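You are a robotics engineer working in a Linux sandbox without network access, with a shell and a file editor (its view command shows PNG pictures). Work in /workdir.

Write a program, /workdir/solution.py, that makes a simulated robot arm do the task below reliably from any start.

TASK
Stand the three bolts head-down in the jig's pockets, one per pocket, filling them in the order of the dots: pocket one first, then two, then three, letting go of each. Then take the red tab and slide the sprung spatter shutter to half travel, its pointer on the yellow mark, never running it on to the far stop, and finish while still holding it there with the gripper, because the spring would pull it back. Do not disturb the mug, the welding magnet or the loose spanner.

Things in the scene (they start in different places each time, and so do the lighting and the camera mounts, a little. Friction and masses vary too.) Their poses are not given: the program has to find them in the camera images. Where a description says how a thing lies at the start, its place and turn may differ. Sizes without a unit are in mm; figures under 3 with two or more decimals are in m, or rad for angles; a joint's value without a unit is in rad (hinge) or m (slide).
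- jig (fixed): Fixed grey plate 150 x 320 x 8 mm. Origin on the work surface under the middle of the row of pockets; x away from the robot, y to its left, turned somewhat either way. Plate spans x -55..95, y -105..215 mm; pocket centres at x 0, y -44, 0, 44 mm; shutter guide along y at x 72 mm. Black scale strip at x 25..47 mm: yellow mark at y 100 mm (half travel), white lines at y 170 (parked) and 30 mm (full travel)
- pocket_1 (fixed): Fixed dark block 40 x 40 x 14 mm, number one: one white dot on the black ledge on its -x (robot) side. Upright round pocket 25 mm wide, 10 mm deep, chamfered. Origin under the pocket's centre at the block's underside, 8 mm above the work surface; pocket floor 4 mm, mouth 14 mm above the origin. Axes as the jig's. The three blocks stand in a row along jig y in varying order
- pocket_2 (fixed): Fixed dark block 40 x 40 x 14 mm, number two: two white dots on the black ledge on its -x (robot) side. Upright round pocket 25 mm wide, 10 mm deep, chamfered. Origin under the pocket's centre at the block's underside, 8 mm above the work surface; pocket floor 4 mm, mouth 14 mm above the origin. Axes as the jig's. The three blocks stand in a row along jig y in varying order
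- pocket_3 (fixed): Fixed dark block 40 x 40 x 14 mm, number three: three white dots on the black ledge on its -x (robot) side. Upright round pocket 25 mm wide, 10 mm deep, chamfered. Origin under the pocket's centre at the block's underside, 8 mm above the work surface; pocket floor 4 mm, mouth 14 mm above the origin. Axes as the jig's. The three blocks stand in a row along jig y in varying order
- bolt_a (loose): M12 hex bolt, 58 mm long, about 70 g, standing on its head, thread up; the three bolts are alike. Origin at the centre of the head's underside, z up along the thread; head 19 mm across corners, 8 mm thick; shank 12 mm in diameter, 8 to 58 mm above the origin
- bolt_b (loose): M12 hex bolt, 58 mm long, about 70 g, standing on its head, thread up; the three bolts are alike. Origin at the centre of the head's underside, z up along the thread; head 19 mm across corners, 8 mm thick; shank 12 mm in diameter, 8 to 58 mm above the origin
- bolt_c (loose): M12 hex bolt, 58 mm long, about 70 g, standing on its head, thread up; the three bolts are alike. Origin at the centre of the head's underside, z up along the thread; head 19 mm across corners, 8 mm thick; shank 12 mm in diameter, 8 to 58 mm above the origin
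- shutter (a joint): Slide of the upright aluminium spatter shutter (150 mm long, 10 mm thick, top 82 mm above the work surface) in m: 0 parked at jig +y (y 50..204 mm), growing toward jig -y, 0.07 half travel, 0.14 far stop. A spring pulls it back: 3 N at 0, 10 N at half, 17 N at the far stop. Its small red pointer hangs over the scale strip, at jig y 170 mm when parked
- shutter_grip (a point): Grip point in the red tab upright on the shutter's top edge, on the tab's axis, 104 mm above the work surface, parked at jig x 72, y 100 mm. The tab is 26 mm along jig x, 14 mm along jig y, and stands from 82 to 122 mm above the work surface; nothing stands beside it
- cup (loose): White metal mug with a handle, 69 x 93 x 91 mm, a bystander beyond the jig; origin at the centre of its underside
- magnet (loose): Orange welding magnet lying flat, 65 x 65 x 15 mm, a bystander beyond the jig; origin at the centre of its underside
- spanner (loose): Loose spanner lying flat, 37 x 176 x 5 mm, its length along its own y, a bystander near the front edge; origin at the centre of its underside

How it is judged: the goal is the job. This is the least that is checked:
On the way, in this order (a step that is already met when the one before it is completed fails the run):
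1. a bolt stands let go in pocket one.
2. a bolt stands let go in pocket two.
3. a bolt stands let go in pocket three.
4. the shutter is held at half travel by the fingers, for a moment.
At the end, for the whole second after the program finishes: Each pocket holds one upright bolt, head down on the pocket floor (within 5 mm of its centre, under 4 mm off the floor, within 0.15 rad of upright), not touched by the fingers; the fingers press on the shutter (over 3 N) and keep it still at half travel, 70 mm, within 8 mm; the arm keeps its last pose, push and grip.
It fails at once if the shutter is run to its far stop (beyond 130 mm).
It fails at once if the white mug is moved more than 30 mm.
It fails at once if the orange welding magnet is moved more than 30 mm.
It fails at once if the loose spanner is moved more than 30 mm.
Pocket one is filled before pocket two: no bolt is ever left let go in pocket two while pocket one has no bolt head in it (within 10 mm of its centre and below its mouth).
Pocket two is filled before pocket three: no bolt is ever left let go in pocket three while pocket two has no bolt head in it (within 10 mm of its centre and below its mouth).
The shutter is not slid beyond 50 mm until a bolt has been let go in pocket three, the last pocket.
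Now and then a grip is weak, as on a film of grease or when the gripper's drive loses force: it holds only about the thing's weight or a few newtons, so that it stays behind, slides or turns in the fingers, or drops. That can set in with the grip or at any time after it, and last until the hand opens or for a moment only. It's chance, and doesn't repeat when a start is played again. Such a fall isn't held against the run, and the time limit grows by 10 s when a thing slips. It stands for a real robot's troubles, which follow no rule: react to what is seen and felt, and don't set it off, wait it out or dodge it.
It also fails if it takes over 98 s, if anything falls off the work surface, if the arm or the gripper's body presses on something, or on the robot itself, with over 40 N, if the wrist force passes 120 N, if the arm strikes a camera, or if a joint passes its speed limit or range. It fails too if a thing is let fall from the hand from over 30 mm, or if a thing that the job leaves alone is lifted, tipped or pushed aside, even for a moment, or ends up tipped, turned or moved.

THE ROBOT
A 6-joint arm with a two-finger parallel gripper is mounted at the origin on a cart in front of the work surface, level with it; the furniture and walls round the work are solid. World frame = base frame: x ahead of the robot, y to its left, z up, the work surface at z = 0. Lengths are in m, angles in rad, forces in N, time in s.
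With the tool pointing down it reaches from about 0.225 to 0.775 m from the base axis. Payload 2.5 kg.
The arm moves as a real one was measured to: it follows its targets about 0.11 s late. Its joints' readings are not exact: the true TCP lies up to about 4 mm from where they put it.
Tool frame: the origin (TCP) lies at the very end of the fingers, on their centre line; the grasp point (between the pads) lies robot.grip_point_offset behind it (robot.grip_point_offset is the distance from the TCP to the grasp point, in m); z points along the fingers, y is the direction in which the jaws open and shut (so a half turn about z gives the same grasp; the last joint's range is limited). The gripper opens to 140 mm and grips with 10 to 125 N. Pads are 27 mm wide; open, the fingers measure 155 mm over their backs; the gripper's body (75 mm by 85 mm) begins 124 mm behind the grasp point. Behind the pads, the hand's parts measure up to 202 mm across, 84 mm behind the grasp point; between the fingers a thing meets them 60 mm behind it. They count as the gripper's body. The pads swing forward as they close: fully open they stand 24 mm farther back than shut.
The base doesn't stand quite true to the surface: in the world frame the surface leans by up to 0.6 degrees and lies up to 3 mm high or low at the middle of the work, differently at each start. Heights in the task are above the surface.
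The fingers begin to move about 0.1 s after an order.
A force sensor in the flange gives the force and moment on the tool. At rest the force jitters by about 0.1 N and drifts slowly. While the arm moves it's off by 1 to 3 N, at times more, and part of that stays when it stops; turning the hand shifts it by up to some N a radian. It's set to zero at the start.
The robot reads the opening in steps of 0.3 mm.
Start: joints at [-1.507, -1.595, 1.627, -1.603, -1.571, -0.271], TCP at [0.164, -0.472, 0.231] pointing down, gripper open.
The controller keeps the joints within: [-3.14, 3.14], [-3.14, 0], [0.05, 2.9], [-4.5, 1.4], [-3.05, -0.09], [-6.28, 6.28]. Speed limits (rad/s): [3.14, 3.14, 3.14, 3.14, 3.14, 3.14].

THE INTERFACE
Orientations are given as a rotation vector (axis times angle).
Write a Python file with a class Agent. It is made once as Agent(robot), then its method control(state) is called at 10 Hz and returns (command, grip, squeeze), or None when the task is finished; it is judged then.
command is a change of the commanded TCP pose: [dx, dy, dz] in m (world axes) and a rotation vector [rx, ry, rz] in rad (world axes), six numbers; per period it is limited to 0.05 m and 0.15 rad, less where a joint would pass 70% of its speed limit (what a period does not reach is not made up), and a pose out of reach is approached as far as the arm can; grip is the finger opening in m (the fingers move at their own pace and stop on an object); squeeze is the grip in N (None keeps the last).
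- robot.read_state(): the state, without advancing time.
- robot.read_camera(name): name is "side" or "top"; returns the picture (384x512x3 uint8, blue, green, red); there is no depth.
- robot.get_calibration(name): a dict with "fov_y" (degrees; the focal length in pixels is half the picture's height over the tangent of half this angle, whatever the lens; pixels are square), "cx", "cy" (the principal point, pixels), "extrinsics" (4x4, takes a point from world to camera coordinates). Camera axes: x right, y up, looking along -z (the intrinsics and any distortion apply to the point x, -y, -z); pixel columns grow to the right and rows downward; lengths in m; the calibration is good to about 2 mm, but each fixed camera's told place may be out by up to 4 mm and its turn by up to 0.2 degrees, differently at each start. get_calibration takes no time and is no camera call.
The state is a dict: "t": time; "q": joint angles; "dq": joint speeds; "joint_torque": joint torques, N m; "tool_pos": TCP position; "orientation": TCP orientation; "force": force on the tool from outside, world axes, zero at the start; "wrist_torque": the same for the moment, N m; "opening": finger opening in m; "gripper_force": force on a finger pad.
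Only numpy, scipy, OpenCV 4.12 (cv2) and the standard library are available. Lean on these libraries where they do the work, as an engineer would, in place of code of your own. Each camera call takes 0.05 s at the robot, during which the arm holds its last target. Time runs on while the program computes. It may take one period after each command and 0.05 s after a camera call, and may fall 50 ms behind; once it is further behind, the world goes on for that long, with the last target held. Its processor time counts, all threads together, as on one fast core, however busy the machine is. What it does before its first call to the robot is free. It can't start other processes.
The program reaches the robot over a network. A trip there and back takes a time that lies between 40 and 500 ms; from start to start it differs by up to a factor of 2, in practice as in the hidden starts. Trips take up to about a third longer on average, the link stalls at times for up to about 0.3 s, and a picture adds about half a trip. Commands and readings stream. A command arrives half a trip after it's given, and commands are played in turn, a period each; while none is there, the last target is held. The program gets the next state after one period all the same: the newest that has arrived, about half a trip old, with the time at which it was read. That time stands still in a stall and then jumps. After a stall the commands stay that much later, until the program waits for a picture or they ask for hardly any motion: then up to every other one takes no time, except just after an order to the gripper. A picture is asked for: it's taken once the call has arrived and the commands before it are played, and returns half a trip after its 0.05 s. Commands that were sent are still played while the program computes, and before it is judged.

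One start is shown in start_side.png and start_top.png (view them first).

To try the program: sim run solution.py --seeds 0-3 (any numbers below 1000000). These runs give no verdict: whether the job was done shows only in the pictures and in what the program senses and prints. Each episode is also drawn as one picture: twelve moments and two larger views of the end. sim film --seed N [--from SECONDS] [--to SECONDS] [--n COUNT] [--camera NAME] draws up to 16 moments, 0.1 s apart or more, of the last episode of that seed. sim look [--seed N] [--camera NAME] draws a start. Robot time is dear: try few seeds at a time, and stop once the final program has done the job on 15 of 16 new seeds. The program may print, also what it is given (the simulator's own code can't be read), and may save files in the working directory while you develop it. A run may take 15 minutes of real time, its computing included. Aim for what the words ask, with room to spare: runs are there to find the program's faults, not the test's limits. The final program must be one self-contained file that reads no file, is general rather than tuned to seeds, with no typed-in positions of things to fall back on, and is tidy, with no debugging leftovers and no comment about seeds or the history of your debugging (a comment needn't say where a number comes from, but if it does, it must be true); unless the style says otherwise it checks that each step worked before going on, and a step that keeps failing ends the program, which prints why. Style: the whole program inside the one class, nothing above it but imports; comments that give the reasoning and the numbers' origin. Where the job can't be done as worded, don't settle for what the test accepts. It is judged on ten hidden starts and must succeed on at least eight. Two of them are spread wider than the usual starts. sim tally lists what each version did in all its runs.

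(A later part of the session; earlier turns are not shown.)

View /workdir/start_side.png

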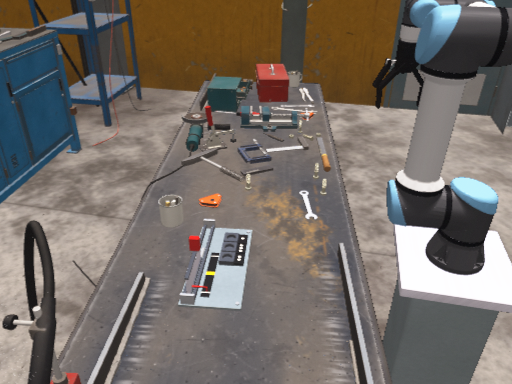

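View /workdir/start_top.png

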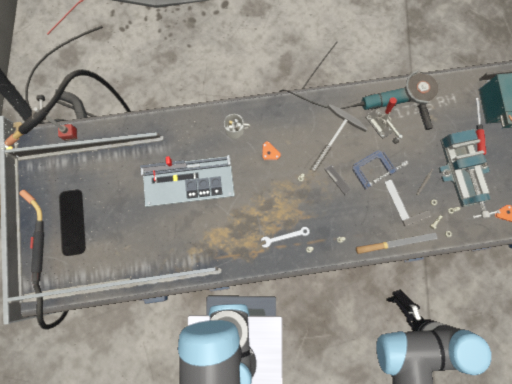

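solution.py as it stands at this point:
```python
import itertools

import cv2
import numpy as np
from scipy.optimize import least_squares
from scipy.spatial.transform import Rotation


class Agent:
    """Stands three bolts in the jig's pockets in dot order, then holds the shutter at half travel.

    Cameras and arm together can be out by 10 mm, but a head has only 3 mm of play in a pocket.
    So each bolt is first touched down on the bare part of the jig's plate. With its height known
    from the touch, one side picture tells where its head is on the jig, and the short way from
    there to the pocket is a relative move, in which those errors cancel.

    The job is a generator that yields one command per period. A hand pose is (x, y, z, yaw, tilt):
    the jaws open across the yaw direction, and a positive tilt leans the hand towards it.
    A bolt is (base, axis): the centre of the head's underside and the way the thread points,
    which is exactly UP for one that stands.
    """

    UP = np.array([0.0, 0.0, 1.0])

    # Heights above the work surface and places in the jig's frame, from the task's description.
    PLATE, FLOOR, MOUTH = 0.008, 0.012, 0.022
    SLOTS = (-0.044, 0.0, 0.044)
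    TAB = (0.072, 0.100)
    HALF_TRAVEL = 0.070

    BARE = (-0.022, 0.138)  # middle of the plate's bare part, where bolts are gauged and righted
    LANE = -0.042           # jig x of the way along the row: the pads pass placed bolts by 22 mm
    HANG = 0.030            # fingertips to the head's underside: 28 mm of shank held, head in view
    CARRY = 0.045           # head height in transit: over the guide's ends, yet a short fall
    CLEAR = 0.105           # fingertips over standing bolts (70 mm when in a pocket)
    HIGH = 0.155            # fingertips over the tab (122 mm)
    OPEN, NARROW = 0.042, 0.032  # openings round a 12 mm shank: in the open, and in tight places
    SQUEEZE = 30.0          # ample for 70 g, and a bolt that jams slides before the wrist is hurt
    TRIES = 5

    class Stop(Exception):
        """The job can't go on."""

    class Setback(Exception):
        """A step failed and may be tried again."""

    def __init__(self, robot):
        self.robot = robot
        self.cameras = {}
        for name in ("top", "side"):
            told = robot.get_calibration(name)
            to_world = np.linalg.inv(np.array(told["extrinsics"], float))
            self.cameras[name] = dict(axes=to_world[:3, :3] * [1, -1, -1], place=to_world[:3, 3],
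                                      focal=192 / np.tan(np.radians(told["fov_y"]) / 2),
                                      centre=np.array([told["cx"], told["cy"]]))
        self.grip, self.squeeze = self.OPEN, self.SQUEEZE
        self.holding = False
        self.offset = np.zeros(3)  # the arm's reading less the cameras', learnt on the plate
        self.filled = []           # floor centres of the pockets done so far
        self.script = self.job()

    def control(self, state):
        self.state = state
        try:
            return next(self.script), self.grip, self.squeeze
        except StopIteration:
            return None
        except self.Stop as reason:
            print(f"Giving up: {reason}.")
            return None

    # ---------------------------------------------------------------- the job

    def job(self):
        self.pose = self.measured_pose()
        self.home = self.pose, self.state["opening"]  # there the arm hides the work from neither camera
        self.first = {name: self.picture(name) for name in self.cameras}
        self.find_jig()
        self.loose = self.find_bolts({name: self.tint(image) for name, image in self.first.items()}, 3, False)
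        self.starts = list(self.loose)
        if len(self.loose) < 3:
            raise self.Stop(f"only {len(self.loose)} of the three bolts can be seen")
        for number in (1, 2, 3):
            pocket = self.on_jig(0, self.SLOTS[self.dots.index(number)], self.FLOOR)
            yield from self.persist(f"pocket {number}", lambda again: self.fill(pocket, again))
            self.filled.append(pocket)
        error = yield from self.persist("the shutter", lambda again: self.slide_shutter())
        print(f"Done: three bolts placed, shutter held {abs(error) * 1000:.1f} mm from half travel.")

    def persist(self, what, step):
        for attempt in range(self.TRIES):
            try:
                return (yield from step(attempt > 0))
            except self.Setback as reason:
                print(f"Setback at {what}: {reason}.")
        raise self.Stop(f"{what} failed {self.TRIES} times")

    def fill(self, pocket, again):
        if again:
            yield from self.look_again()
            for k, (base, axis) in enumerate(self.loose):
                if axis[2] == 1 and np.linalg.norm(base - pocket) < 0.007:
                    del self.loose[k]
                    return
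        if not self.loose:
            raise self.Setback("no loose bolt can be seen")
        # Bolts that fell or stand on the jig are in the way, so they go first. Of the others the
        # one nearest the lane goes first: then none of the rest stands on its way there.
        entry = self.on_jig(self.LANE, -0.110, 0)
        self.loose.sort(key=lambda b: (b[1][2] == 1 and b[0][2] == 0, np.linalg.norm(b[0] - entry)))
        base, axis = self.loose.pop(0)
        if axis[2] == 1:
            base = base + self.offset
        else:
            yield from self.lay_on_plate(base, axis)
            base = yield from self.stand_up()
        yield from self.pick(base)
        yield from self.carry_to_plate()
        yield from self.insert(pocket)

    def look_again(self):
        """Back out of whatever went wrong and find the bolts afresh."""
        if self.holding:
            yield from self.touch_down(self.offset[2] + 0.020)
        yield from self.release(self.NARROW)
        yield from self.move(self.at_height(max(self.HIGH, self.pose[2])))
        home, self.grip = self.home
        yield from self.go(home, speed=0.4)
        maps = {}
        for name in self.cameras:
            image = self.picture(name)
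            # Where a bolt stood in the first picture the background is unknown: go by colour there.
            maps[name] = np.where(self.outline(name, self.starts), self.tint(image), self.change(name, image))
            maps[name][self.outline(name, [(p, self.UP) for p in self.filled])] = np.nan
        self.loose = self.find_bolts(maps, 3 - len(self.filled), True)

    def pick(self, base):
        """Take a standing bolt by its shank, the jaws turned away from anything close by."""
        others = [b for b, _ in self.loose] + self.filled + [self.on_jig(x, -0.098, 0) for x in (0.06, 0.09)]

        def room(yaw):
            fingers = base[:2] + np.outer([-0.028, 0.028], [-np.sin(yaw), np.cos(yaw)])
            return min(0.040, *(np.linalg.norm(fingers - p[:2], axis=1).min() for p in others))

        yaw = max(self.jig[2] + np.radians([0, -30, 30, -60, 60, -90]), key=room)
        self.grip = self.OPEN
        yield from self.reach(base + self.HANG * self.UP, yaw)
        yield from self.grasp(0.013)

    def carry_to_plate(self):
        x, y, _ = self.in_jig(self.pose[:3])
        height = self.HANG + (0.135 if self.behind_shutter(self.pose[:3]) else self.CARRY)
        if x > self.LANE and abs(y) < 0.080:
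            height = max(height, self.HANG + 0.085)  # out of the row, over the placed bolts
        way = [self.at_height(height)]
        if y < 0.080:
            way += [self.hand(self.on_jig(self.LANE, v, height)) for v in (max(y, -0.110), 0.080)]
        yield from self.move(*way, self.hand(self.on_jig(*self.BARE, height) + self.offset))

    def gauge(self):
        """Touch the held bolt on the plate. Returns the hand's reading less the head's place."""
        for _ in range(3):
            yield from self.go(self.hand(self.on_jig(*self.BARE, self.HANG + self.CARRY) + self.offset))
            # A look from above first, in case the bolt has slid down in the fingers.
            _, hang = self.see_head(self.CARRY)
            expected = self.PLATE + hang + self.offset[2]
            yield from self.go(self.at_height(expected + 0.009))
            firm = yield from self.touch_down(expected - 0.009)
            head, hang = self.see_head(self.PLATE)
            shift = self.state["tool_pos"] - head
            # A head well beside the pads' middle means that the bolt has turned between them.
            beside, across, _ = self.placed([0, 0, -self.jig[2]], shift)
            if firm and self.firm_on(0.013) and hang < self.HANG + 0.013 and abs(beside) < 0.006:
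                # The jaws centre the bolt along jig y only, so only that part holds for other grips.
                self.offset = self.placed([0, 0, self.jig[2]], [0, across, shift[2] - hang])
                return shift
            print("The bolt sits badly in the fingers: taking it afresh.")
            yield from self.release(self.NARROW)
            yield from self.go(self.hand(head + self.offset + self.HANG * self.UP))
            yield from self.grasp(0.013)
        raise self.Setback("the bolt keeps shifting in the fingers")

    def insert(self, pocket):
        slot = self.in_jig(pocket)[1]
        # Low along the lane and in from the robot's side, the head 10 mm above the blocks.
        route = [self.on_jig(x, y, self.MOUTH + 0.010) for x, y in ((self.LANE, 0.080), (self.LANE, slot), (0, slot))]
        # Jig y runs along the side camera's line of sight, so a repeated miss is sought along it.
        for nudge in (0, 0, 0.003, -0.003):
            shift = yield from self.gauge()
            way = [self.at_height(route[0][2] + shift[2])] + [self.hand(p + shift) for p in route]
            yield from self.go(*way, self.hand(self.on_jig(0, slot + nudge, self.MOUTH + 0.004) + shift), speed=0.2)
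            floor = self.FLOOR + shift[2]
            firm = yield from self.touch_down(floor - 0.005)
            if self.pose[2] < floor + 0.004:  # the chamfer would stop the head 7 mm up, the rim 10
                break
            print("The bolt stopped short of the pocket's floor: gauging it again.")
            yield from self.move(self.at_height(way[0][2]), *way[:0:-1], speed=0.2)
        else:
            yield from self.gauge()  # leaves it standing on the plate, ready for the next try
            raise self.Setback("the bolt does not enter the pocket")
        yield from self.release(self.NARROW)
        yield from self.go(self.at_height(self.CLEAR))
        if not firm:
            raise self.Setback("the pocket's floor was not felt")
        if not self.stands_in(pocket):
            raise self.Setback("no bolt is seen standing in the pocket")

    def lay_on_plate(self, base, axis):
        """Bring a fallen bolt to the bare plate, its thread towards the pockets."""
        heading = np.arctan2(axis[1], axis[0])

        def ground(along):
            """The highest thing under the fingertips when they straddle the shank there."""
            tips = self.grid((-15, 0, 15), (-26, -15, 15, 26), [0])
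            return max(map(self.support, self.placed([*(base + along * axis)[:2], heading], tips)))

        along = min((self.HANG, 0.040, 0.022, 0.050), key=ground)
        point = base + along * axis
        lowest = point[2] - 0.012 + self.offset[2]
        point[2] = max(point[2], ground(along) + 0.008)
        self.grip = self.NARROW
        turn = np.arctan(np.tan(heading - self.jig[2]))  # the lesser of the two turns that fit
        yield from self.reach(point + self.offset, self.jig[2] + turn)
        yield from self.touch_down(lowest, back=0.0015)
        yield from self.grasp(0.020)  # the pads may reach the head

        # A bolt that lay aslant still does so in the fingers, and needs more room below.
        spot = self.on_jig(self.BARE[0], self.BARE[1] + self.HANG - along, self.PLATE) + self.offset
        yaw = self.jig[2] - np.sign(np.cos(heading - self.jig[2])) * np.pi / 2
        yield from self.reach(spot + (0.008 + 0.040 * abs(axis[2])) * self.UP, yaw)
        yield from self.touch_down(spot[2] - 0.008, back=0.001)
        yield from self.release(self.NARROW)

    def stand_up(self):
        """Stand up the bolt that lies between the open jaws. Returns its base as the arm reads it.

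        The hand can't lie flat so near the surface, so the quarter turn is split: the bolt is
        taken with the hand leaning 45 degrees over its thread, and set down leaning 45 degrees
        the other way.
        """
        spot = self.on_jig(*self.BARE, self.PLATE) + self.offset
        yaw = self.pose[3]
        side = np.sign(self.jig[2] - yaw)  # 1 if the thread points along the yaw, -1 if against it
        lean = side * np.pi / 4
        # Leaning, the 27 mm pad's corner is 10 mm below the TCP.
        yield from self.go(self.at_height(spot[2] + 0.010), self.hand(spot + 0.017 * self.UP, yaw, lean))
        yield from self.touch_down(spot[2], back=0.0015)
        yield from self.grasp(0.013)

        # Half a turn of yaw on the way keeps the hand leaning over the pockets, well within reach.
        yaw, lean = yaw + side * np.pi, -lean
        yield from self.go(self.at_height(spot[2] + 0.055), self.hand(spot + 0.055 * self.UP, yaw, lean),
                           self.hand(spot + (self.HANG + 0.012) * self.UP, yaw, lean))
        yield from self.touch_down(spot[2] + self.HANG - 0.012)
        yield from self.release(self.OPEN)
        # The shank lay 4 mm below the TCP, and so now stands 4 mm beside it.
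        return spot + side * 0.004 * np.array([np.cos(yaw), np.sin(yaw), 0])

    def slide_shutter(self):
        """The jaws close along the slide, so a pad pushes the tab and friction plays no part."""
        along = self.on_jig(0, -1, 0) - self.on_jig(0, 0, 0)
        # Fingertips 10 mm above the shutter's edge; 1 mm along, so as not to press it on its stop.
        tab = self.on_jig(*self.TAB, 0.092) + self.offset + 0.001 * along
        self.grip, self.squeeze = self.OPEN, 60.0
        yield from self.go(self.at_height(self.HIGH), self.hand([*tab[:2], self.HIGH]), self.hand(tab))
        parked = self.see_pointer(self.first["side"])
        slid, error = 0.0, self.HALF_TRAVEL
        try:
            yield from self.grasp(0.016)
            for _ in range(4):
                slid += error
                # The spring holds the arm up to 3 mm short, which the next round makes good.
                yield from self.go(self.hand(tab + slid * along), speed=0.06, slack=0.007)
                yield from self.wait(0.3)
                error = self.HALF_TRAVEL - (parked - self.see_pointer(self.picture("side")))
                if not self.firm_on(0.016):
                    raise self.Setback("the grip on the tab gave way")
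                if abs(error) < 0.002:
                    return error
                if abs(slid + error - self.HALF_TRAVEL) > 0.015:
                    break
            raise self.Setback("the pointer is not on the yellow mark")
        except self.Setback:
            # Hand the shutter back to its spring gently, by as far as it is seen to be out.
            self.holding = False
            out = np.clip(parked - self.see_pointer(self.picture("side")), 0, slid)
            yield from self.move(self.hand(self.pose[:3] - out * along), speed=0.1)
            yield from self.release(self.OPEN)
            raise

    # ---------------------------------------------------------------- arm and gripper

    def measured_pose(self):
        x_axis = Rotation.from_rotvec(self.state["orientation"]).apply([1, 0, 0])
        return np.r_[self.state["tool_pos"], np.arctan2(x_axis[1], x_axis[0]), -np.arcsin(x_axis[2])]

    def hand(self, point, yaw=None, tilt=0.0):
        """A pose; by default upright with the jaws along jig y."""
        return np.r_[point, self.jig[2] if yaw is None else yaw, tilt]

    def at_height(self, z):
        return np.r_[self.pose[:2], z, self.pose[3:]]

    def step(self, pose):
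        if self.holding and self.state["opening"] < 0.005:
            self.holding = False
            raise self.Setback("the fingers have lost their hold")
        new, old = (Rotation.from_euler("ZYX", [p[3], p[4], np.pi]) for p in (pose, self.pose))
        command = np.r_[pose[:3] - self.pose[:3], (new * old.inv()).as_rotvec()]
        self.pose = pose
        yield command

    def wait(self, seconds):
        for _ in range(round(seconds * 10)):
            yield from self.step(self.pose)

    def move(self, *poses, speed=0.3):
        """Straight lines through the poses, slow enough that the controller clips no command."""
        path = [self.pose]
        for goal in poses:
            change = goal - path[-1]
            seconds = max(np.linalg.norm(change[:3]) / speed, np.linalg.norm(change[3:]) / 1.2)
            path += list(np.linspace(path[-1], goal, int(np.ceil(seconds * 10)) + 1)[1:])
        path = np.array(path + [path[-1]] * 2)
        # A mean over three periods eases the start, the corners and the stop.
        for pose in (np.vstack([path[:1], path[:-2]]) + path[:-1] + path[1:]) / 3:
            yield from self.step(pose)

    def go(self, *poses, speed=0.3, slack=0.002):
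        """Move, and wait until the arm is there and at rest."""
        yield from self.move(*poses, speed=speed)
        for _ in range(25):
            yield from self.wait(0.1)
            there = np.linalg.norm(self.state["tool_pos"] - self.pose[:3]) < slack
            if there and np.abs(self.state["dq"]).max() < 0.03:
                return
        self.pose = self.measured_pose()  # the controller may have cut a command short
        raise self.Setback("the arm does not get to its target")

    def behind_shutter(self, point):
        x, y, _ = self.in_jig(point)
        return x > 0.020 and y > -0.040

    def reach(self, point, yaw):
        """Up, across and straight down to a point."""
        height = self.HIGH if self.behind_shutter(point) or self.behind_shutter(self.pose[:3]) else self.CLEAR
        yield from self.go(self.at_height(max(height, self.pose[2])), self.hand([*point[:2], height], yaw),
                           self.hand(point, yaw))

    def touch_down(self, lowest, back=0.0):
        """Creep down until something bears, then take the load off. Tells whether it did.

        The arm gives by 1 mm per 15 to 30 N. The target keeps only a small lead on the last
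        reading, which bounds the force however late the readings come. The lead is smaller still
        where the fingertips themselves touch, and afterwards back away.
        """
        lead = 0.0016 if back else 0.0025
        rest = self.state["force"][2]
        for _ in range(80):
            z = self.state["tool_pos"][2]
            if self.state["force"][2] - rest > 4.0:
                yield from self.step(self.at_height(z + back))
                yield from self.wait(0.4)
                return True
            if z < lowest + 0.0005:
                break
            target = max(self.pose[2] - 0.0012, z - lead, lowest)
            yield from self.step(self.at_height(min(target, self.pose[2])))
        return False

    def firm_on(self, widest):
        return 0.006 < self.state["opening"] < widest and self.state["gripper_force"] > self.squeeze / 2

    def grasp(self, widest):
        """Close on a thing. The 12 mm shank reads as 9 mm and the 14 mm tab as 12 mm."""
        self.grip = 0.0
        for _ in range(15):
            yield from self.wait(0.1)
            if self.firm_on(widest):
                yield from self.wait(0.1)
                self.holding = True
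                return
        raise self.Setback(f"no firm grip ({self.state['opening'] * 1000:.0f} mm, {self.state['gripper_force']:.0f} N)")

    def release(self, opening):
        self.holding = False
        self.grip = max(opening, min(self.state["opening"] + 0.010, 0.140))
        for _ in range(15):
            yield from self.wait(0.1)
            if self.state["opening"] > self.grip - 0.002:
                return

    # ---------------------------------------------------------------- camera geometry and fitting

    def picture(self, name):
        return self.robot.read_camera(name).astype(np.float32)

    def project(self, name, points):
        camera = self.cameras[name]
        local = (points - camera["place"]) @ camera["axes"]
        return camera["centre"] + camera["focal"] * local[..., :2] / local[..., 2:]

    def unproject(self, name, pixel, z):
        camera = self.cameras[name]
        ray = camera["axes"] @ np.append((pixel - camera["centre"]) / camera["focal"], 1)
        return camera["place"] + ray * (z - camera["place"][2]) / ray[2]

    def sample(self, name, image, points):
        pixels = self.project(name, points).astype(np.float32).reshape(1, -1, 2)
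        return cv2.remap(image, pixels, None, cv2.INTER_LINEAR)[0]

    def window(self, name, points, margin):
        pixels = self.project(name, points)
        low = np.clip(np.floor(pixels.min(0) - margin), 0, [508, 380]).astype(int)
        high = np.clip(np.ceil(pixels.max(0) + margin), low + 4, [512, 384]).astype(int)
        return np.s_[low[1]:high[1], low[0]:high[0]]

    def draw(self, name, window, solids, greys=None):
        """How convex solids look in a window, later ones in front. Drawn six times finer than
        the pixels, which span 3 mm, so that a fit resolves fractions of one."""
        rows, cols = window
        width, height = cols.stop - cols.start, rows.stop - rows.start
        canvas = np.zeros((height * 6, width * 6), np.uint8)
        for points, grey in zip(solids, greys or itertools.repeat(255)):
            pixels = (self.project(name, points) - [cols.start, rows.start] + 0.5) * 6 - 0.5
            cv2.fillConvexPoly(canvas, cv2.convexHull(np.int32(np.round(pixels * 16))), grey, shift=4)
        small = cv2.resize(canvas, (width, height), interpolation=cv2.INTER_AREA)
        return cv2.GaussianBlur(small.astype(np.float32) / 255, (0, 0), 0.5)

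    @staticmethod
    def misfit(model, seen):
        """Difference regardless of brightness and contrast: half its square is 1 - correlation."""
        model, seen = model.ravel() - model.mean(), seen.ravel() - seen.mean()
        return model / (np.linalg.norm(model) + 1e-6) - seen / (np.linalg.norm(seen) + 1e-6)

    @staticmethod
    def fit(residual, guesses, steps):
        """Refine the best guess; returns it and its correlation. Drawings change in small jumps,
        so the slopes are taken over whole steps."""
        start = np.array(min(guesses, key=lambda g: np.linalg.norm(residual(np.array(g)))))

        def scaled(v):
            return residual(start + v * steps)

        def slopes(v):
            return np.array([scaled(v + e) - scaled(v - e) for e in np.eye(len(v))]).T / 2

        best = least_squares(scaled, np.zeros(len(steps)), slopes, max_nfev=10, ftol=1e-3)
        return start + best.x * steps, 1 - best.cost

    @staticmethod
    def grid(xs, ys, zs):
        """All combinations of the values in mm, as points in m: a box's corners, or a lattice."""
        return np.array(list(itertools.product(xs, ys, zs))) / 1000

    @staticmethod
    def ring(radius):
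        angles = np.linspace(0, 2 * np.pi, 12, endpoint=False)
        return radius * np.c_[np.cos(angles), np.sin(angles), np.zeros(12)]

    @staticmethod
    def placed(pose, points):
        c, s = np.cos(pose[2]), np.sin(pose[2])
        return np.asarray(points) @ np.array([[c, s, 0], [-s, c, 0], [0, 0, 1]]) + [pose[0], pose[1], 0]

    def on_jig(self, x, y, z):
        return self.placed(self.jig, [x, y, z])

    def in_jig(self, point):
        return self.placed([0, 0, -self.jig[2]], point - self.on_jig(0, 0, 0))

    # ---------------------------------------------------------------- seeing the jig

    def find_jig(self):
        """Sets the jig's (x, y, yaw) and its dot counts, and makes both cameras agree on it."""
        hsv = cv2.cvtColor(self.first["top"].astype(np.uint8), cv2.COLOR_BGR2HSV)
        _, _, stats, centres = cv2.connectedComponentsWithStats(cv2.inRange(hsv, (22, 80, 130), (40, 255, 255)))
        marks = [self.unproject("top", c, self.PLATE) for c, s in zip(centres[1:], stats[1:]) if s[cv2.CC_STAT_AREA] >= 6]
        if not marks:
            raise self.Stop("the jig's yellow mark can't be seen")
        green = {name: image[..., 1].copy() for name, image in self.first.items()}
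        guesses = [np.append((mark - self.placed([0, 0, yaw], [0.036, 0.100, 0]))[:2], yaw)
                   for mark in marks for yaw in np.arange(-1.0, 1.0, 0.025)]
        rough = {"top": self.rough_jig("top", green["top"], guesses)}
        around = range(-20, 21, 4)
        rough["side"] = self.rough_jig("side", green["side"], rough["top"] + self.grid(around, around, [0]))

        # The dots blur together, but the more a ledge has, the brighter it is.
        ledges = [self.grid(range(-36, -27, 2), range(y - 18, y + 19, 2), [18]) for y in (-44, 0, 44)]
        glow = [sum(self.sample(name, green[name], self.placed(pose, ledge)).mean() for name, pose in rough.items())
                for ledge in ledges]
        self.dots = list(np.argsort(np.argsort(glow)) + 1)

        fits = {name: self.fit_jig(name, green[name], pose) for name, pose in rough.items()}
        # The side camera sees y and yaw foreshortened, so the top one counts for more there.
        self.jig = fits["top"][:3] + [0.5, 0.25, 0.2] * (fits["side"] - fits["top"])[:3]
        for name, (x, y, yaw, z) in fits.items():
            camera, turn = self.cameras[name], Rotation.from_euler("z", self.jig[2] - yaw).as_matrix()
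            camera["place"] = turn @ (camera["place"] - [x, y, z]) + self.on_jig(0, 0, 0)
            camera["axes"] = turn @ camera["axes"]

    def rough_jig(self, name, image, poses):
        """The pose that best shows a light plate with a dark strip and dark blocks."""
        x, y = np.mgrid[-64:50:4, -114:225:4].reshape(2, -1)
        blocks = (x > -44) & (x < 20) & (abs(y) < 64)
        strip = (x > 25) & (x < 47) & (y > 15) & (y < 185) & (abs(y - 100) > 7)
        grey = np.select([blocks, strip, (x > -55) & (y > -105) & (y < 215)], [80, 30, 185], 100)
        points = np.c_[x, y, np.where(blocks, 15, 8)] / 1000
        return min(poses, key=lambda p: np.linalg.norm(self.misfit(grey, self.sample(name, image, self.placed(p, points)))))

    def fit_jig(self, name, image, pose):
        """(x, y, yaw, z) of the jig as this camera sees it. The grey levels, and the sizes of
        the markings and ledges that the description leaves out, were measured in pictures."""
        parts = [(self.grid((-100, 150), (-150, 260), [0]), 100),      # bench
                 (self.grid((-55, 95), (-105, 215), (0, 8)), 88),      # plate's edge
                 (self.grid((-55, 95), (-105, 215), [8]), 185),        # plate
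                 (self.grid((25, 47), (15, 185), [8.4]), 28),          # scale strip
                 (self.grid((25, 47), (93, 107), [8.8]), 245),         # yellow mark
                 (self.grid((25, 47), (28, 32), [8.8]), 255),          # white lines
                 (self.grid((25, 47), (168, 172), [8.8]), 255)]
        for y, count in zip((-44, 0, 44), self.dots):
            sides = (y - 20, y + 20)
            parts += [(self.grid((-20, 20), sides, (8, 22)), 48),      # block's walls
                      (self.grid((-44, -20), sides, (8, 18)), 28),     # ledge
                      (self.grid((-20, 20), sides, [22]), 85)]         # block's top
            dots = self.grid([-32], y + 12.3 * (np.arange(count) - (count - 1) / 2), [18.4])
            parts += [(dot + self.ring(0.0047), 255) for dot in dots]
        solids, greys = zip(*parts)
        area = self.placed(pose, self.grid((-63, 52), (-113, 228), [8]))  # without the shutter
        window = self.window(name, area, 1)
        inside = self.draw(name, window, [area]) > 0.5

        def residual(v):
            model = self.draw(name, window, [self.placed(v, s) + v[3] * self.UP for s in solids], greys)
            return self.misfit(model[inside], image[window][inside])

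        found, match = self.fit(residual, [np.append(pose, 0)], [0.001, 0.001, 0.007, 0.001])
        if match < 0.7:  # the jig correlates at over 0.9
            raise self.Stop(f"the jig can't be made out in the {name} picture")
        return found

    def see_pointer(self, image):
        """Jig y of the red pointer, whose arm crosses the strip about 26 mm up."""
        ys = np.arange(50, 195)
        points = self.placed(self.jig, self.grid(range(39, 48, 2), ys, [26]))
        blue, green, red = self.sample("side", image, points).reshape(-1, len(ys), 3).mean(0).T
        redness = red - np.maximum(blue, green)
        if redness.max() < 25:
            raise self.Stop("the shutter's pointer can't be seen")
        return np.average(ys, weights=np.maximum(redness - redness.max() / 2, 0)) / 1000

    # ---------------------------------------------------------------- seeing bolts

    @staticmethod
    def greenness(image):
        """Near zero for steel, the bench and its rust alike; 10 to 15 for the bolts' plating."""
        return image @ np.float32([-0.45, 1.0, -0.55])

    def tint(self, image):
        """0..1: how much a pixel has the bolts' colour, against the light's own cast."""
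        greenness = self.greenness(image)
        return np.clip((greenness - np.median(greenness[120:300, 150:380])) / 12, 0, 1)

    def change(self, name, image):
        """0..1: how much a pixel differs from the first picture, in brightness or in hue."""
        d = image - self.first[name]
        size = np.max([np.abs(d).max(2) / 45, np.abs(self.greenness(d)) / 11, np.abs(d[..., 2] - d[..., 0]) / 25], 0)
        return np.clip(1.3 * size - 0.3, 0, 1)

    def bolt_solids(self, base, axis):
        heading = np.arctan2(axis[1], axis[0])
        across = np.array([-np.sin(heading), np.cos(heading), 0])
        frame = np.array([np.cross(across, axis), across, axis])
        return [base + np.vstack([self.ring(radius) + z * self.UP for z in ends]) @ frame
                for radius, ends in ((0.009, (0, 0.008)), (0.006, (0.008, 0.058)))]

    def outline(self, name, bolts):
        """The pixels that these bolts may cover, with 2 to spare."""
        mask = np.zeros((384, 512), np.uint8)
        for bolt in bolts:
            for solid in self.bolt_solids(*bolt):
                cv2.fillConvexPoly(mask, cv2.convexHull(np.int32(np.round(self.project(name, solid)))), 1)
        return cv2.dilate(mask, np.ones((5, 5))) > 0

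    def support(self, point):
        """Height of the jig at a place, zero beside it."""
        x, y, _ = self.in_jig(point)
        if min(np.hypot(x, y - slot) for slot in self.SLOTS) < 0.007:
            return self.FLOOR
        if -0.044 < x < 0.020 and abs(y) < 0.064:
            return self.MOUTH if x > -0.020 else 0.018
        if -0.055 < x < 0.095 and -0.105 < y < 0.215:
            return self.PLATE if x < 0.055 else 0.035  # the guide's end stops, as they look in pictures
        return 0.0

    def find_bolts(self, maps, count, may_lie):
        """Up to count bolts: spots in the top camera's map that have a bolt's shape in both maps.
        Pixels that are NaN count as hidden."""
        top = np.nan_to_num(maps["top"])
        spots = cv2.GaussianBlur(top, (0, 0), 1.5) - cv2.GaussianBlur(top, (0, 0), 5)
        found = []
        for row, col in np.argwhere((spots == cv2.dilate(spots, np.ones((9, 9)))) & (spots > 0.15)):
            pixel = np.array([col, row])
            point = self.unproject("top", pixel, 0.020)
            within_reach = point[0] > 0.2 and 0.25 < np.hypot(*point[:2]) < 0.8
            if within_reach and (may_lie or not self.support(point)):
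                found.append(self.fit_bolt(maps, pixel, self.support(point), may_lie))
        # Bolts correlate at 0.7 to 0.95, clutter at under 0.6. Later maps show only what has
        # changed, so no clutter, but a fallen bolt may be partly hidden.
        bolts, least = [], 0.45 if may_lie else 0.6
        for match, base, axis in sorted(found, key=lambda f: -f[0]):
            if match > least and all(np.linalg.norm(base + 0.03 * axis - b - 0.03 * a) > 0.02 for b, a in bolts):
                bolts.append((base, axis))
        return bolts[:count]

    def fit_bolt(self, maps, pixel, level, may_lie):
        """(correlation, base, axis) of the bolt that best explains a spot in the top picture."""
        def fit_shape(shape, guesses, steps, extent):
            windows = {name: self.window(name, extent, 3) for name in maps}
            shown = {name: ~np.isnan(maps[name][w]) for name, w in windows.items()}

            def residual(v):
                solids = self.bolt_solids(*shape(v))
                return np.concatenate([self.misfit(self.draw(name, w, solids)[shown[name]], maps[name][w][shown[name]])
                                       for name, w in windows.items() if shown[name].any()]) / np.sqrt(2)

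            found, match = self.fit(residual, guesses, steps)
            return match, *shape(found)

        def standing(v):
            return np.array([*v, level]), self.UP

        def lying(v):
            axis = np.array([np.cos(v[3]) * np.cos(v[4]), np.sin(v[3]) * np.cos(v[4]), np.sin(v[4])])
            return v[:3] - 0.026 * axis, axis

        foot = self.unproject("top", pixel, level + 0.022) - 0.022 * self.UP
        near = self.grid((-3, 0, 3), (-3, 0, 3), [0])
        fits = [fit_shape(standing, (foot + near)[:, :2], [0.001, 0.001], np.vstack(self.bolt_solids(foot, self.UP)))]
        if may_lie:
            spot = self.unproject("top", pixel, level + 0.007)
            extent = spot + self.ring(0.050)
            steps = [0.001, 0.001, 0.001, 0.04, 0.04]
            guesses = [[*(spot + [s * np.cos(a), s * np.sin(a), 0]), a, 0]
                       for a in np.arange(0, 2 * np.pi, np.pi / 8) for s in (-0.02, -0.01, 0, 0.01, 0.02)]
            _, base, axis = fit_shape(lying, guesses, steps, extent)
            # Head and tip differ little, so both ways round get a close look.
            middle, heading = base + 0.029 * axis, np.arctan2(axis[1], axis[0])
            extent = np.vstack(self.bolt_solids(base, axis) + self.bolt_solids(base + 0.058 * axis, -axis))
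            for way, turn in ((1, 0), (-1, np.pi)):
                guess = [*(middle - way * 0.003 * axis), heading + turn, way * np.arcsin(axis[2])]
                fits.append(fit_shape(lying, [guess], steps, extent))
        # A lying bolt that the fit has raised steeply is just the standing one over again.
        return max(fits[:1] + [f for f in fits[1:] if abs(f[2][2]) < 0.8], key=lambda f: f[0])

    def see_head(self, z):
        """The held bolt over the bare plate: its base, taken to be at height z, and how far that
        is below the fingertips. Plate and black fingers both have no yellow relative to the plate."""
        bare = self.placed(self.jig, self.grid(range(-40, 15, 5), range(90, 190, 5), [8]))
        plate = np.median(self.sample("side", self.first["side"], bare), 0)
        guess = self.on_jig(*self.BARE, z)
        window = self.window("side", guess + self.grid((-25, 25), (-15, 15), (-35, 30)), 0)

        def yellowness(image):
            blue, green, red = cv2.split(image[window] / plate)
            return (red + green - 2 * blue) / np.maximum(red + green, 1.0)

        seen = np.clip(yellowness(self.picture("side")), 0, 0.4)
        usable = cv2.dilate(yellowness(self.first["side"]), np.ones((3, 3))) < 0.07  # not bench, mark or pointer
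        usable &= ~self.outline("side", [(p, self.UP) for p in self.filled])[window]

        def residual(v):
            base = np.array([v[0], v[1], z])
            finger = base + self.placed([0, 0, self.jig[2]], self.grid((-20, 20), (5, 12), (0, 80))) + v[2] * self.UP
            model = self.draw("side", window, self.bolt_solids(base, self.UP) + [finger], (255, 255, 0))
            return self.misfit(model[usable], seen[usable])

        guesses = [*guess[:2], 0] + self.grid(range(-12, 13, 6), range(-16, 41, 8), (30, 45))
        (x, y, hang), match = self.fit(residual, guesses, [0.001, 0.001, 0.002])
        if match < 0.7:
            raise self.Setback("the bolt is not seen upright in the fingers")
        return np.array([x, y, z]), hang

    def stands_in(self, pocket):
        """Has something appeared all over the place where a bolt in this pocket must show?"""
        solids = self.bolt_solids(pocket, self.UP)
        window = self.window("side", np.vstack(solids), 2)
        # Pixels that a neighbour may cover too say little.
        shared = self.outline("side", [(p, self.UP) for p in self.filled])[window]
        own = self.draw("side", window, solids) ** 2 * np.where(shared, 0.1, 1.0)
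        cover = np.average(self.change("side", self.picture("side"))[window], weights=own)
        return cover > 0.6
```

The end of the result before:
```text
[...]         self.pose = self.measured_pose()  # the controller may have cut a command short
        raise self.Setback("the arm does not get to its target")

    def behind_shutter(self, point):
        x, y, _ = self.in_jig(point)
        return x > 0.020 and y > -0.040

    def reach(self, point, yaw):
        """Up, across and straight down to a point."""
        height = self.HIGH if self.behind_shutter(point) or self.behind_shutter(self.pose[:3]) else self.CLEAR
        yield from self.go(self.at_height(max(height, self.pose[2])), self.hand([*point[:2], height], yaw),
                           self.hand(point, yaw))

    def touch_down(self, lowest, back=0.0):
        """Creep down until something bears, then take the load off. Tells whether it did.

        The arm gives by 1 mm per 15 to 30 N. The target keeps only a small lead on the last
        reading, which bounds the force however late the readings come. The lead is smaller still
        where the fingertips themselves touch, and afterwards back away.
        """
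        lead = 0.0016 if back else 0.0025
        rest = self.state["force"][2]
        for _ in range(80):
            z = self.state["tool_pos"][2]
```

```bash
cd /workdir; python3 - <<'E'
s=open('sol_dev.py').read()
def rep(a,b):
    global s
    assert s.count(a)==1,a
    s=s.replace(a,b)
rep('# ample for 70 g, and a bolt that jams slides before the wrist is hurt','# ample for a 70 g bolt')
rep('''            yield from self.go(self.at_height(expected + 0.009))
            firm = yield from self.touch_down(expected - 0.009)
''','''            # Until the first touch, the surface's height and lean and the arm's error leave 9 mm open.
            yield from self.go(self.at_height(expected + 0.009))
            firm = yield from self.touch_down(expected - 0.012)
''')
rep('''            if firm and self.firm_on(0.013) and hang < self.HANG + 0.013 and abs(beside) < 0.006:
''','''            if firm and self.firm_on(0.013) and abs(beside) < 0.006:
''')
rep('''shift[2] - hang])
                return shift
''','''shift[2] - hang])
                if hang < self.HANG + 0.013:  # at least 15 mm of shank between the pads
                    return shift
''')
rep('range(-16, 41, 8), (30, 45))','range(-16, 41, 8), (18, 30, 45))')
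rep('''            way = [self.at_height(route[0][2] + shift[2])] + [self.hand(p + shift) for p in route]
            yield from self.go(*way, self.hand(self.on_jig(0, slot + nudge, self.MOUTH + 0.004) + shift), speed=0.2)
''','''            way = [self.hand(point + shift) for point in route]
            above = self.hand(self.on_jig(0, slot + nudge, self.MOUTH + 0.004) + shift)
            yield from self.go(self.at_height(way[0][2]), *way, above, speed=0.2)
''')
rep('''            yield from self.move(self.at_height(way[0][2]), *way[:0:-1], speed=0.2)
''','''            # It may instead have slid down in the fingers and be on the floor, so lift it well clear.
            height = self.pose[2] + 0.020
            yield from self.move(*(self.hand([*pose[:2], height]) for pose in way[::-1]), speed=0.2)
''')
rep('''        marks = [self.unproject("top", c, self.PLATE) for c, s in zip(centres[1:], stats[1:]) if s[cv2.CC_STAT_AREA] >= 6]
''','''        # The mark covers some 20 pixels; the plate's pattern tells it from other yellow things.
        marks = [self.unproject("top", c, self.PLATE) for c in centres[1:][stats[1:, cv2.CC_STAT_AREA] >= 6]]
''')
rep('''        return min(poses, key=lambda p: np.linalg.norm(self.misfit(grey, self.sample(name, image, self.placed(p, points)))))
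''','''        seen = (self.sample(name, image, self.placed(pose, points)) for pose in poses)
        return poses[np.argmin([np.linalg.norm(self.misfit(grey, s)) for s in seen])]
''')
rep('''        return np.clip((greenness - np.median(greenness[120:300, 150:380])) / 12, 0, 1)
''','''        cast = np.median(greenness[120:300, 150:380])  # the middle of either picture is mostly bench
        return np.clip((greenness - cast) / 12, 0, 1)
''')
open('sol_dev.py','w').write(s)
s=''.join(l for l in s.splitlines(True) if '# DEV' not in l).replace('\n\n\n    #','\n\n    #')
open('solution.py','w').write(s)
E
awk 'length>120{print FNR": "length}' solution.py; sed -n '360,$p' solution.py; sim run solution.py --seeds 100-107
```

```text
        where the fingertips themselves touch, and afterwards back away.
        """
        lead = 0.0016 if back else 0.0025
        rest = self.state["force"][2]
        for _ in range(80):
            z = self.state["tool_pos"][2]
            if self.state["force"][2] - rest > 4.0:
                yield from self.step(self.at_height(z + back))
                yield from self.wait(0.4)
                return True
            if z < lowest + 0.0005:
                break
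            target = max(self.pose[2] - 0.0012, z - lead, lowest)
            yield from self.step(self.at_height(min(target, self.pose[2])))
        return False

    def firm_on(self, widest):
        return 0.006 < self.state["opening"] < widest and self.state["gripper_force"] > self.squeeze / 2

    def grasp(self, widest):
        """Close on a thing. The 12 mm shank reads as 9 mm and the 14 mm tab as 12 mm."""
        self.grip = 0.0
        for _ in range(15):
            yield from self.wait(0.1)
            if self.firm_on(widest):
                yield from self.wait(0.1)
                self.holding = True
                return
        raise self.Setback(f"no firm grip ({self.state['opening'] * 1000:.0f} mm, {self.state['gripper_force']:.0f} N)")

    def release(self, opening):
        self.holding = False
        self.grip = max(opening, min(self.state["opening"] + 0.010, 0.140))
        for _ in range(15):
            yield from self.wait(0.1)
            if self.state["opening"] > self.grip - 0.002:
                return

    # ---------------------------------------------------------------- camera geometry and fitting

    def picture(self, name):
        return self.robot.read_camera(name).astype(np.float32)

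    def project(self, name, points):
        camera = self.cameras[name]
        local = (points - camera["place"]) @ camera["axes"]
        return camera["centre"] + camera["focal"] * local[..., :2] / local[..., 2:]

    def unproject(self, name, pixel, z):
        camera = self.cameras[name]
        ray = camera["axes"] @ np.append((pixel - camera["centre"]) / camera["focal"], 1)
        return camera["place"] + ray * (z - camera["place"][2]) / ray[2]

    def sample(self, name, image, points):
        pixels = self.project(name, points).astype(np.float32).reshape(1, -1, 2)
        return cv2.remap(image, pixels, None, cv2.INTER_LINEAR)[0]

    def window(self, name, points, margin):
        pixels = self.project(name, points)
        low = np.clip(np.floor(pixels.min(0) - margin), 0, [508, 380]).astype(int)
        high = np.clip(np.ceil(pixels.max(0) + margin), low + 4, [512, 384]).astype(int)
        return np.s_[low[1]:high[1], low[0]:high[0]]

    def draw(self, name, window, solids, greys=None):
        """How convex solids look in a window, later ones in front. Drawn six times finer than
        the pixels, which span 3 mm, so that a fit resolves fractions of one."""
        rows, cols = window
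        width, height = cols.stop - cols.start, rows.stop - rows.start
        canvas = np.zeros((height * 6, width * 6), np.uint8)
        for points, grey in zip(solids, greys or itertools.repeat(255)):
            pixels = (self.project(name, points) - [cols.start, rows.start] + 0.5) * 6 - 0.5
            cv2.fillConvexPoly(canvas, cv2.convexHull(np.int32(np.round(pixels * 16))), grey, shift=4)
        small = cv2.resize(canvas, (width, height), interpolation=cv2.INTER_AREA)
        return cv2.GaussianBlur(small.astype(np.float32) / 255, (0, 0), 0.5)

    @staticmethod
    def misfit(model, seen):
        """Difference regardless of brightness and contrast: half its square is 1 - correlation."""
        model, seen = model.ravel() - model.mean(), seen.ravel() - seen.mean()
        return model / (np.linalg.norm(model) + 1e-6) - seen / (np.linalg.norm(seen) + 1e-6)

    @staticmethod
    def fit(residual, guesses, steps):
        """Refine the best guess; returns it and its correlation. Drawings change in small jumps,
        so the slopes are taken over whole steps."""
        start = np.array(min(guesses, key=lambda g: np.linalg.norm(residual(np.array(g)))))

        def scaled(v):
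            return residual(start + v * steps)

        def slopes(v):
            return np.array([scaled(v + e) - scaled(v - e) for e in np.eye(len(v))]).T / 2

        best = least_squares(scaled, np.zeros(len(steps)), slopes, max_nfev=10, ftol=1e-3)
        return start + best.x * steps, 1 - best.cost

    @staticmethod
    def grid(xs, ys, zs):
        """All combinations of the values in mm, as points in m: a box's corners, or a lattice."""
        return np.array(list(itertools.product(xs, ys, zs))) / 1000

    @staticmethod
    def ring(radius):
        angles = np.linspace(0, 2 * np.pi, 12, endpoint=False)
        return radius * np.c_[np.cos(angles), np.sin(angles), np.zeros(12)]

    @staticmethod
    def placed(pose, points):
        c, s = np.cos(pose[2]), np.sin(pose[2])
        return np.asarray(points) @ np.array([[c, s, 0], [-s, c, 0], [0, 0, 1]]) + [pose[0], pose[1], 0]

    def on_jig(self, x, y, z):
        return self.placed(self.jig, [x, y, z])

    def in_jig(self, point):
        return self.placed([0, 0, -self.jig[2]], point - self.on_jig(0, 0, 0))

    # ---------------------------------------------------------------- seeing the jig

    def find_jig(self):
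        """Sets the jig's (x, y, yaw) and its dot counts, and makes both cameras agree on it."""
        hsv = cv2.cvtColor(self.first["top"].astype(np.uint8), cv2.COLOR_BGR2HSV)
        _, _, stats, centres = cv2.connectedComponentsWithStats(cv2.inRange(hsv, (22, 80, 130), (40, 255, 255)))
        # The mark covers some 20 pixels; the plate's pattern tells it from other yellow things.
        marks = [self.unproject("top", c, self.PLATE) for c in centres[1:][stats[1:, cv2.CC_STAT_AREA] >= 6]]
        if not marks:
            raise self.Stop("the jig's yellow mark can't be seen")
        green = {name: image[..., 1].copy() for name, image in self.first.items()}
        guesses = [np.append((mark - self.placed([0, 0, yaw], [0.036, 0.100, 0]))[:2], yaw)
                   for mark in marks for yaw in np.arange(-1.0, 1.0, 0.025)]
        rough = {"top": self.rough_jig("top", green["top"], guesses)}
        around = range(-20, 21, 4)
        rough["side"] = self.rough_jig("side", green["side"], rough["top"] + self.grid(around, around, [0]))

        # The dots blur together, but the more a ledge has, the brighter it is.
        ledges = [self.grid(range(-36, -27, 2), range(y - 18, y + 19, 2), [18]) for y in (-44, 0, 44)]
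        glow = [sum(self.sample(name, green[name], self.placed(pose, ledge)).mean() for name, pose in rough.items())
                for ledge in ledges]
        self.dots = list(np.argsort(np.argsort(glow)) + 1)

        fits = {name: self.fit_jig(name, green[name], pose) for name, pose in rough.items()}
        # The side camera sees y and yaw foreshortened, so the top one counts for more there.
        self.jig = fits["top"][:3] + [0.5, 0.25, 0.2] * (fits["side"] - fits["top"])[:3]
        for name, (x, y, yaw, z) in fits.items():
            camera, turn = self.cameras[name], Rotation.from_euler("z", self.jig[2] - yaw).as_matrix()
            camera["place"] = turn @ (camera["place"] - [x, y, z]) + self.on_jig(0, 0, 0)
            camera["axes"] = turn @ camera["axes"]

    def rough_jig(self, name, image, poses):
        """The pose that best shows a light plate with a dark strip and dark blocks."""
        x, y = np.mgrid[-64:50:4, -114:225:4].reshape(2, -1)
        blocks = (x > -44) & (x < 20) & (abs(y) < 64)
        strip = (x > 25) & (x < 47) & (y > 15) & (y < 185) & (abs(y - 100) > 7)
        grey = np.select([blocks, strip, (x > -55) & (y > -105) & (y < 215)], [80, 30, 185], 100)
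        points = np.c_[x, y, np.where(blocks, 15, 8)] / 1000
        seen = (self.sample(name, image, self.placed(pose, points)) for pose in poses)
        return poses[np.argmin([np.linalg.norm(self.misfit(grey, s)) for s in seen])]

    def fit_jig(self, name, image, pose):
        """(x, y, yaw, z) of the jig as this camera sees it. The grey levels, and the sizes of
        the markings and ledges that the description leaves out, were measured in pictures."""
        parts = [(self.grid((-100, 150), (-150, 260), [0]), 100),      # bench
                 (self.grid((-55, 95), (-105, 215), (0, 8)), 88),      # plate's edge
                 (self.grid((-55, 95), (-105, 215), [8]), 185),        # plate
                 (self.grid((25, 47), (15, 185), [8.4]), 28),          # scale strip
                 (self.grid((25, 47), (93, 107), [8.8]), 245),         # yellow mark
                 (self.grid((25, 47), (28, 32), [8.8]), 255),          # white lines
                 (self.grid((25, 47), (168, 172), [8.8]), 255)]
        for y, count in zip((-44, 0, 44), self.dots):
            sides = (y - 20, y + 20)
            parts += [(self.grid((-20, 20), sides, (8, 22)), 48),      # block's walls
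                      (self.grid((-44, -20), sides, (8, 18)), 28),     # ledge
                      (self.grid((-20, 20), sides, [22]), 85)]         # block's top
            dots = self.grid([-32], y + 12.3 * (np.arange(count) - (count - 1) / 2), [18.4])
            parts += [(dot + self.ring(0.0047), 255) for dot in dots]
        solids, greys = zip(*parts)
        area = self.placed(pose, self.grid((-63, 52), (-113, 228), [8]))  # without the shutter
        window = self.window(name, area, 1)
        inside = self.draw(name, window, [area]) > 0.5

        def residual(v):
            model = self.draw(name, window, [self.placed(v, s) + v[3] * self.UP for s in solids], greys)
            return self.misfit(model[inside], image[window][inside])

        found, match = self.fit(residual, [np.append(pose, 0)], [0.001, 0.001, 0.007, 0.001])
        if match < 0.7:  # the jig correlates at over 0.9
            raise self.Stop(f"the jig can't be made out in the {name} picture")
        return found

    def see_pointer(self, image):
        """Jig y of the red pointer, whose arm crosses the strip about 26 mm up."""
        ys = np.arange(50, 195)
        points = self.placed(self.jig, self.grid(range(39, 48, 2), ys, [26]))
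        blue, green, red = self.sample("side", image, points).reshape(-1, len(ys), 3).mean(0).T
        redness = red - np.maximum(blue, green)
        if redness.max() < 25:
            raise self.Stop("the shutter's pointer can't be seen")
        return np.average(ys, weights=np.maximum(redness - redness.max() / 2, 0)) / 1000

    # ---------------------------------------------------------------- seeing bolts

    @staticmethod
    def greenness(image):
        """Near zero for steel, the bench and its rust alike; 10 to 15 for the bolts' plating."""
        return image @ np.float32([-0.45, 1.0, -0.55])

    def tint(self, image):
        """0..1: how much a pixel has the bolts' colour, against the light's own cast."""
        greenness = self.greenness(image)
        cast = np.median(greenness[120:300, 150:380])  # the middle of either picture is mostly bench
        return np.clip((greenness - cast) / 12, 0, 1)

    def change(self, name, image):
        """0..1: how much a pixel differs from the first picture, in brightness or in hue."""
        d = image - self.first[name]
        size = np.max([np.abs(d).max(2) / 45, np.abs(self.greenness(d)) / 11, np.abs(d[..., 2] - d[..., 0]) / 25], 0)
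        return np.clip(1.3 * size - 0.3, 0, 1)

    def bolt_solids(self, base, axis):
        heading = np.arctan2(axis[1], axis[0])
        across = np.array([-np.sin(heading), np.cos(heading), 0])
        frame = np.array([np.cross(across, axis), across, axis])
        return [base + np.vstack([self.ring(radius) + z * self.UP for z in ends]) @ frame
                for radius, ends in ((0.009, (0, 0.008)), (0.006, (0.008, 0.058)))]

    def outline(self, name, bolts):
        """The pixels that these bolts may cover, with 2 to spare."""
        mask = np.zeros((384, 512), np.uint8)
        for bolt in bolts:
            for solid in self.bolt_solids(*bolt):
                cv2.fillConvexPoly(mask, cv2.convexHull(np.int32(np.round(self.project(name, solid)))), 1)
        return cv2.dilate(mask, np.ones((5, 5))) > 0

    def support(self, point):
        """Height of the jig at a place, zero beside it."""
        x, y, _ = self.in_jig(point)
        if min(np.hypot(x, y - slot) for slot in self.SLOTS) < 0.007:
            return self.FLOOR
        if -0.044 < x < 0.020 and abs(y) < 0.064:
            return self.MOUTH if x > -0.020 else 0.018
        if -0.055 < x < 0.095 and -0.105 < y < 0.215:
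            return self.PLATE if x < 0.055 else 0.035  # the guide's end stops, as they look in pictures
        return 0.0

    def find_bolts(self, maps, count, may_lie):
        """Up to count bolts: spots in the top camera's map that have a bolt's shape in both maps.
        Pixels that are NaN count as hidden."""
        top = np.nan_to_num(maps["top"])
        spots = cv2.GaussianBlur(top, (0, 0), 1.5) - cv2.GaussianBlur(top, (0, 0), 5)
        found = []
        for row, col in np.argwhere((spots == cv2.dilate(spots, np.ones((9, 9)))) & (spots > 0.15)):
            pixel = np.array([col, row])
            point = self.unproject("top", pixel, 0.020)
            within_reach = point[0] > 0.2 and 0.25 < np.hypot(*point[:2]) < 0.8
            if within_reach and (may_lie or not self.support(point)):
                found.append(self.fit_bolt(maps, pixel, self.support(point), may_lie))
        # Bolts correlate at 0.7 to 0.95, clutter at under 0.6. Later maps show only what has
        # changed, so no clutter, but a fallen bolt may be partly hidden.
        bolts, least = [], 0.45 if may_lie else 0.6
        for match, base, axis in sorted(found, key=lambda f: -f[0]):
            if match > least and all(np.linalg.norm(base + 0.03 * axis - b - 0.03 * a) > 0.02 for b, a in bolts):
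                bolts.append((base, axis))
        return bolts[:count]

    def fit_bolt(self, maps, pixel, level, may_lie):
        """(correlation, base, axis) of the bolt that best explains a spot in the top picture."""
        def fit_shape(shape, guesses, steps, extent):
            windows = {name: self.window(name, extent, 3) for name in maps}
            shown = {name: ~np.isnan(maps[name][w]) for name, w in windows.items()}

            def residual(v):
                solids = self.bolt_solids(*shape(v))
                return np.concatenate([self.misfit(self.draw(name, w, solids)[shown[name]], maps[name][w][shown[name]])
                                       for name, w in windows.items() if shown[name].any()]) / np.sqrt(2)

            found, match = self.fit(residual, guesses, steps)
            return match, *shape(found)

        def standing(v):
            return np.array([*v, level]), self.UP

        def lying(v):
            axis = np.array([np.cos(v[3]) * np.cos(v[4]), np.sin(v[3]) * np.cos(v[4]), np.sin(v[4])])
            return v[:3] - 0.026 * axis, axis

        foot = self.unproject("top", pixel, level + 0.022) - 0.022 * self.UP
        near = self.grid((-3, 0, 3), (-3, 0, 3), [0])
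        fits = [fit_shape(standing, (foot + near)[:, :2], [0.001, 0.001], np.vstack(self.bolt_solids(foot, self.UP)))]
        if may_lie:
            spot = self.unproject("top", pixel, level + 0.007)
            extent = spot + self.ring(0.050)
            steps = [0.001, 0.001, 0.001, 0.04, 0.04]
            guesses = [[*(spot + [s * np.cos(a), s * np.sin(a), 0]), a, 0]
                       for a in np.arange(0, 2 * np.pi, np.pi / 8) for s in (-0.02, -0.01, 0, 0.01, 0.02)]
            _, base, axis = fit_shape(lying, guesses, steps, extent)
            # Head and tip differ little, so both ways round get a close look.
            middle, heading = base + 0.029 * axis, np.arctan2(axis[1], axis[0])
            extent = np.vstack(self.bolt_solids(base, axis) + self.bolt_solids(base + 0.058 * axis, -axis))
            for way, turn in ((1, 0), (-1, np.pi)):
                guess = [*(middle - way * 0.003 * axis), heading + turn, way * np.arcsin(axis[2])]
                fits.append(fit_shape(lying, [guess], steps, extent))
        # A lying bolt that the fit has raised steeply is just the standing one over again.
        return max(fits[:1] + [f for f in fits[1:] if abs(f[2][2]) < 0.8], key=lambda f: f[0])

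    def see_head(self, z):
        """The held bolt over the bare plate: its base, taken to be at height z, and how far that
        is below the fingertips. Plate and black fingers both have no yellow relative to the plate."""
        bare = self.placed(self.jig, self.grid(range(-40, 15, 5), range(90, 190, 5), [8]))
        plate = np.median(self.sample("side", self.first["side"], bare), 0)
        guess = self.on_jig(*self.BARE, z)
        window = self.window("side", guess + self.grid((-25, 25), (-15, 15), (-35, 30)), 0)

        def yellowness(image):
            blue, green, red = cv2.split(image[window] / plate)
            return (red + green - 2 * blue) / np.maximum(red + green, 1.0)

        seen = np.clip(yellowness(self.picture("side")), 0, 0.4)
        usable = cv2.dilate(yellowness(self.first["side"]), np.ones((3, 3))) < 0.07  # not bench, mark or pointer
        usable &= ~self.outline("side", [(p, self.UP) for p in self.filled])[window]

        def residual(v):
            base = np.array([v[0], v[1], z])
            finger = base + self.placed([0, 0, self.jig[2]], self.grid((-20, 20), (5, 12), (0, 80))) + v[2] * self.UP
            model = self.draw("side", window, self.bolt_solids(base, self.UP) + [finger], (255, 255, 0))
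            return self.misfit(model[usable], seen[usable])

        guesses = [*guess[:2], 0] + self.grid(range(-12, 13, 6), range(-16, 41, 8), (18, 30, 45))
        (x, y, hang), match = self.fit(residual, guesses, [0.001, 0.001, 0.002])
        if match < 0.7:
            raise self.Setback("the bolt is not seen upright in the fingers")
        return np.array([x, y, z]), hang

    def stands_in(self, pocket):
        """Has something appeared all over the place where a bolt in this pocket must show?"""
        solids = self.bolt_solids(pocket, self.UP)
        window = self.window("side", np.vstack(solids), 2)
        # Pixels that a neighbour may cover too say little.
        shared = self.outline("side", [(p, self.UP) for p in self.filled])[window]
        own = self.draw("side", window, solids) ** 2 * np.where(shared, 0.1, 1.0)
        cover = np.average(self.change("side", self.picture("side"))[window], weights=own)
        return cover > 0.6
seed 100: ran (44.25 s, 0.11 s of it while the program computed)
  peaks (forces smoothed over 0.04 s; joint_speed as a share of its limit): {'wrist_N': 22.99, 'joint_speed': 0.25}
  printed:
    Done: three bolts placed, shutter held 0.9 mm from half travel.
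seed 101: ran (49.12 s, 0.11 s of it while the program computed)
  peaks (forces smoothed over 0.04 s; joint_speed as a share of its limit): {'wrist_N': 27.9, 'joint_speed': 0.26}
  printed:
    Done: three bolts placed, shutter held 1.1 mm from half travel.
seed 102: ran (44.5 s, 0.1 s of it while the program computed)
  peaks (forces smoothed over 0.04 s; joint_speed as a share of its limit): {'wrist_N': 21.57, 'joint_speed': 0.21}
  printed:
    Done: three bolts placed, shutter held 1.5 mm from half travel.
seed 103: ran (45.21 s, 0.15 s of it while the program computed)
  peaks (forces smoothed over 0.04 s; joint_speed as a share of its limit): {'wrist_N': 21.74, 'joint_speed': 0.22}
  printed:
    Done: three bolts placed, shutter held 1.0 mm from half travel.
seed 104: ran (47.59 s, 0.13 s of it while the program computed)
  peaks (forces smoothed over 0.04 s; joint_speed as a share of its limit): {'wrist_N': 15.77, 'joint_speed': 0.25}
  printed:
    Done: three bolts placed, shutter held 0.9 mm from half travel.
seed 105: ran (50.46 s, 0.12 s of it while the program computed)
  peaks (forces smoothed over 0.04 s; joint_speed as a share of its limit): {'wrist_N': 27.49, 'joint_speed': 0.21}
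  printed:
    Done: three bolts placed, shutter held 0.5 mm from half travel.
seed 106: ran (45.91 s, 0.14 s of it while the program computed)
  peaks (forces smoothed over 0.04 s; joint_speed as a share of its limit): {'wrist_N': 25.71, 'joint_speed': 0.25}
  printed:
    Done: three bolts placed, shutter held 1.6 mm from half travel.
seed 107: ran (45.63 s, 0.13 s of it while the program computed)
  peaks (forces smoothed over 0.04 s; joint_speed as a share of its limit): {'wrist_N': 21.91, 'joint_speed': 0.19}
  printed:
    Done: three bolts placed, shutter held 1.1 mm from half travel.
seed 100 drawn, picture: /workdir/pics/film_43_100.png
seed 101 drawn, picture: /workdir/pics/film_43_101.png
seed 102 drawn, picture: /workdir/pics/film_43_102.png
seed 103 drawn, picture: /workdir/pics/film_43_103.png
seed 104 drawn, picture: /workdir/pics/film_43_104.png
seed 105 drawn, picture: /workdir/pics/film_43_105.png
seed 106 drawn, picture: /workdir/pics/film_43_106.png
seed 107 drawn, picture: /workdir/pics/film_43_107.png
8 run
```

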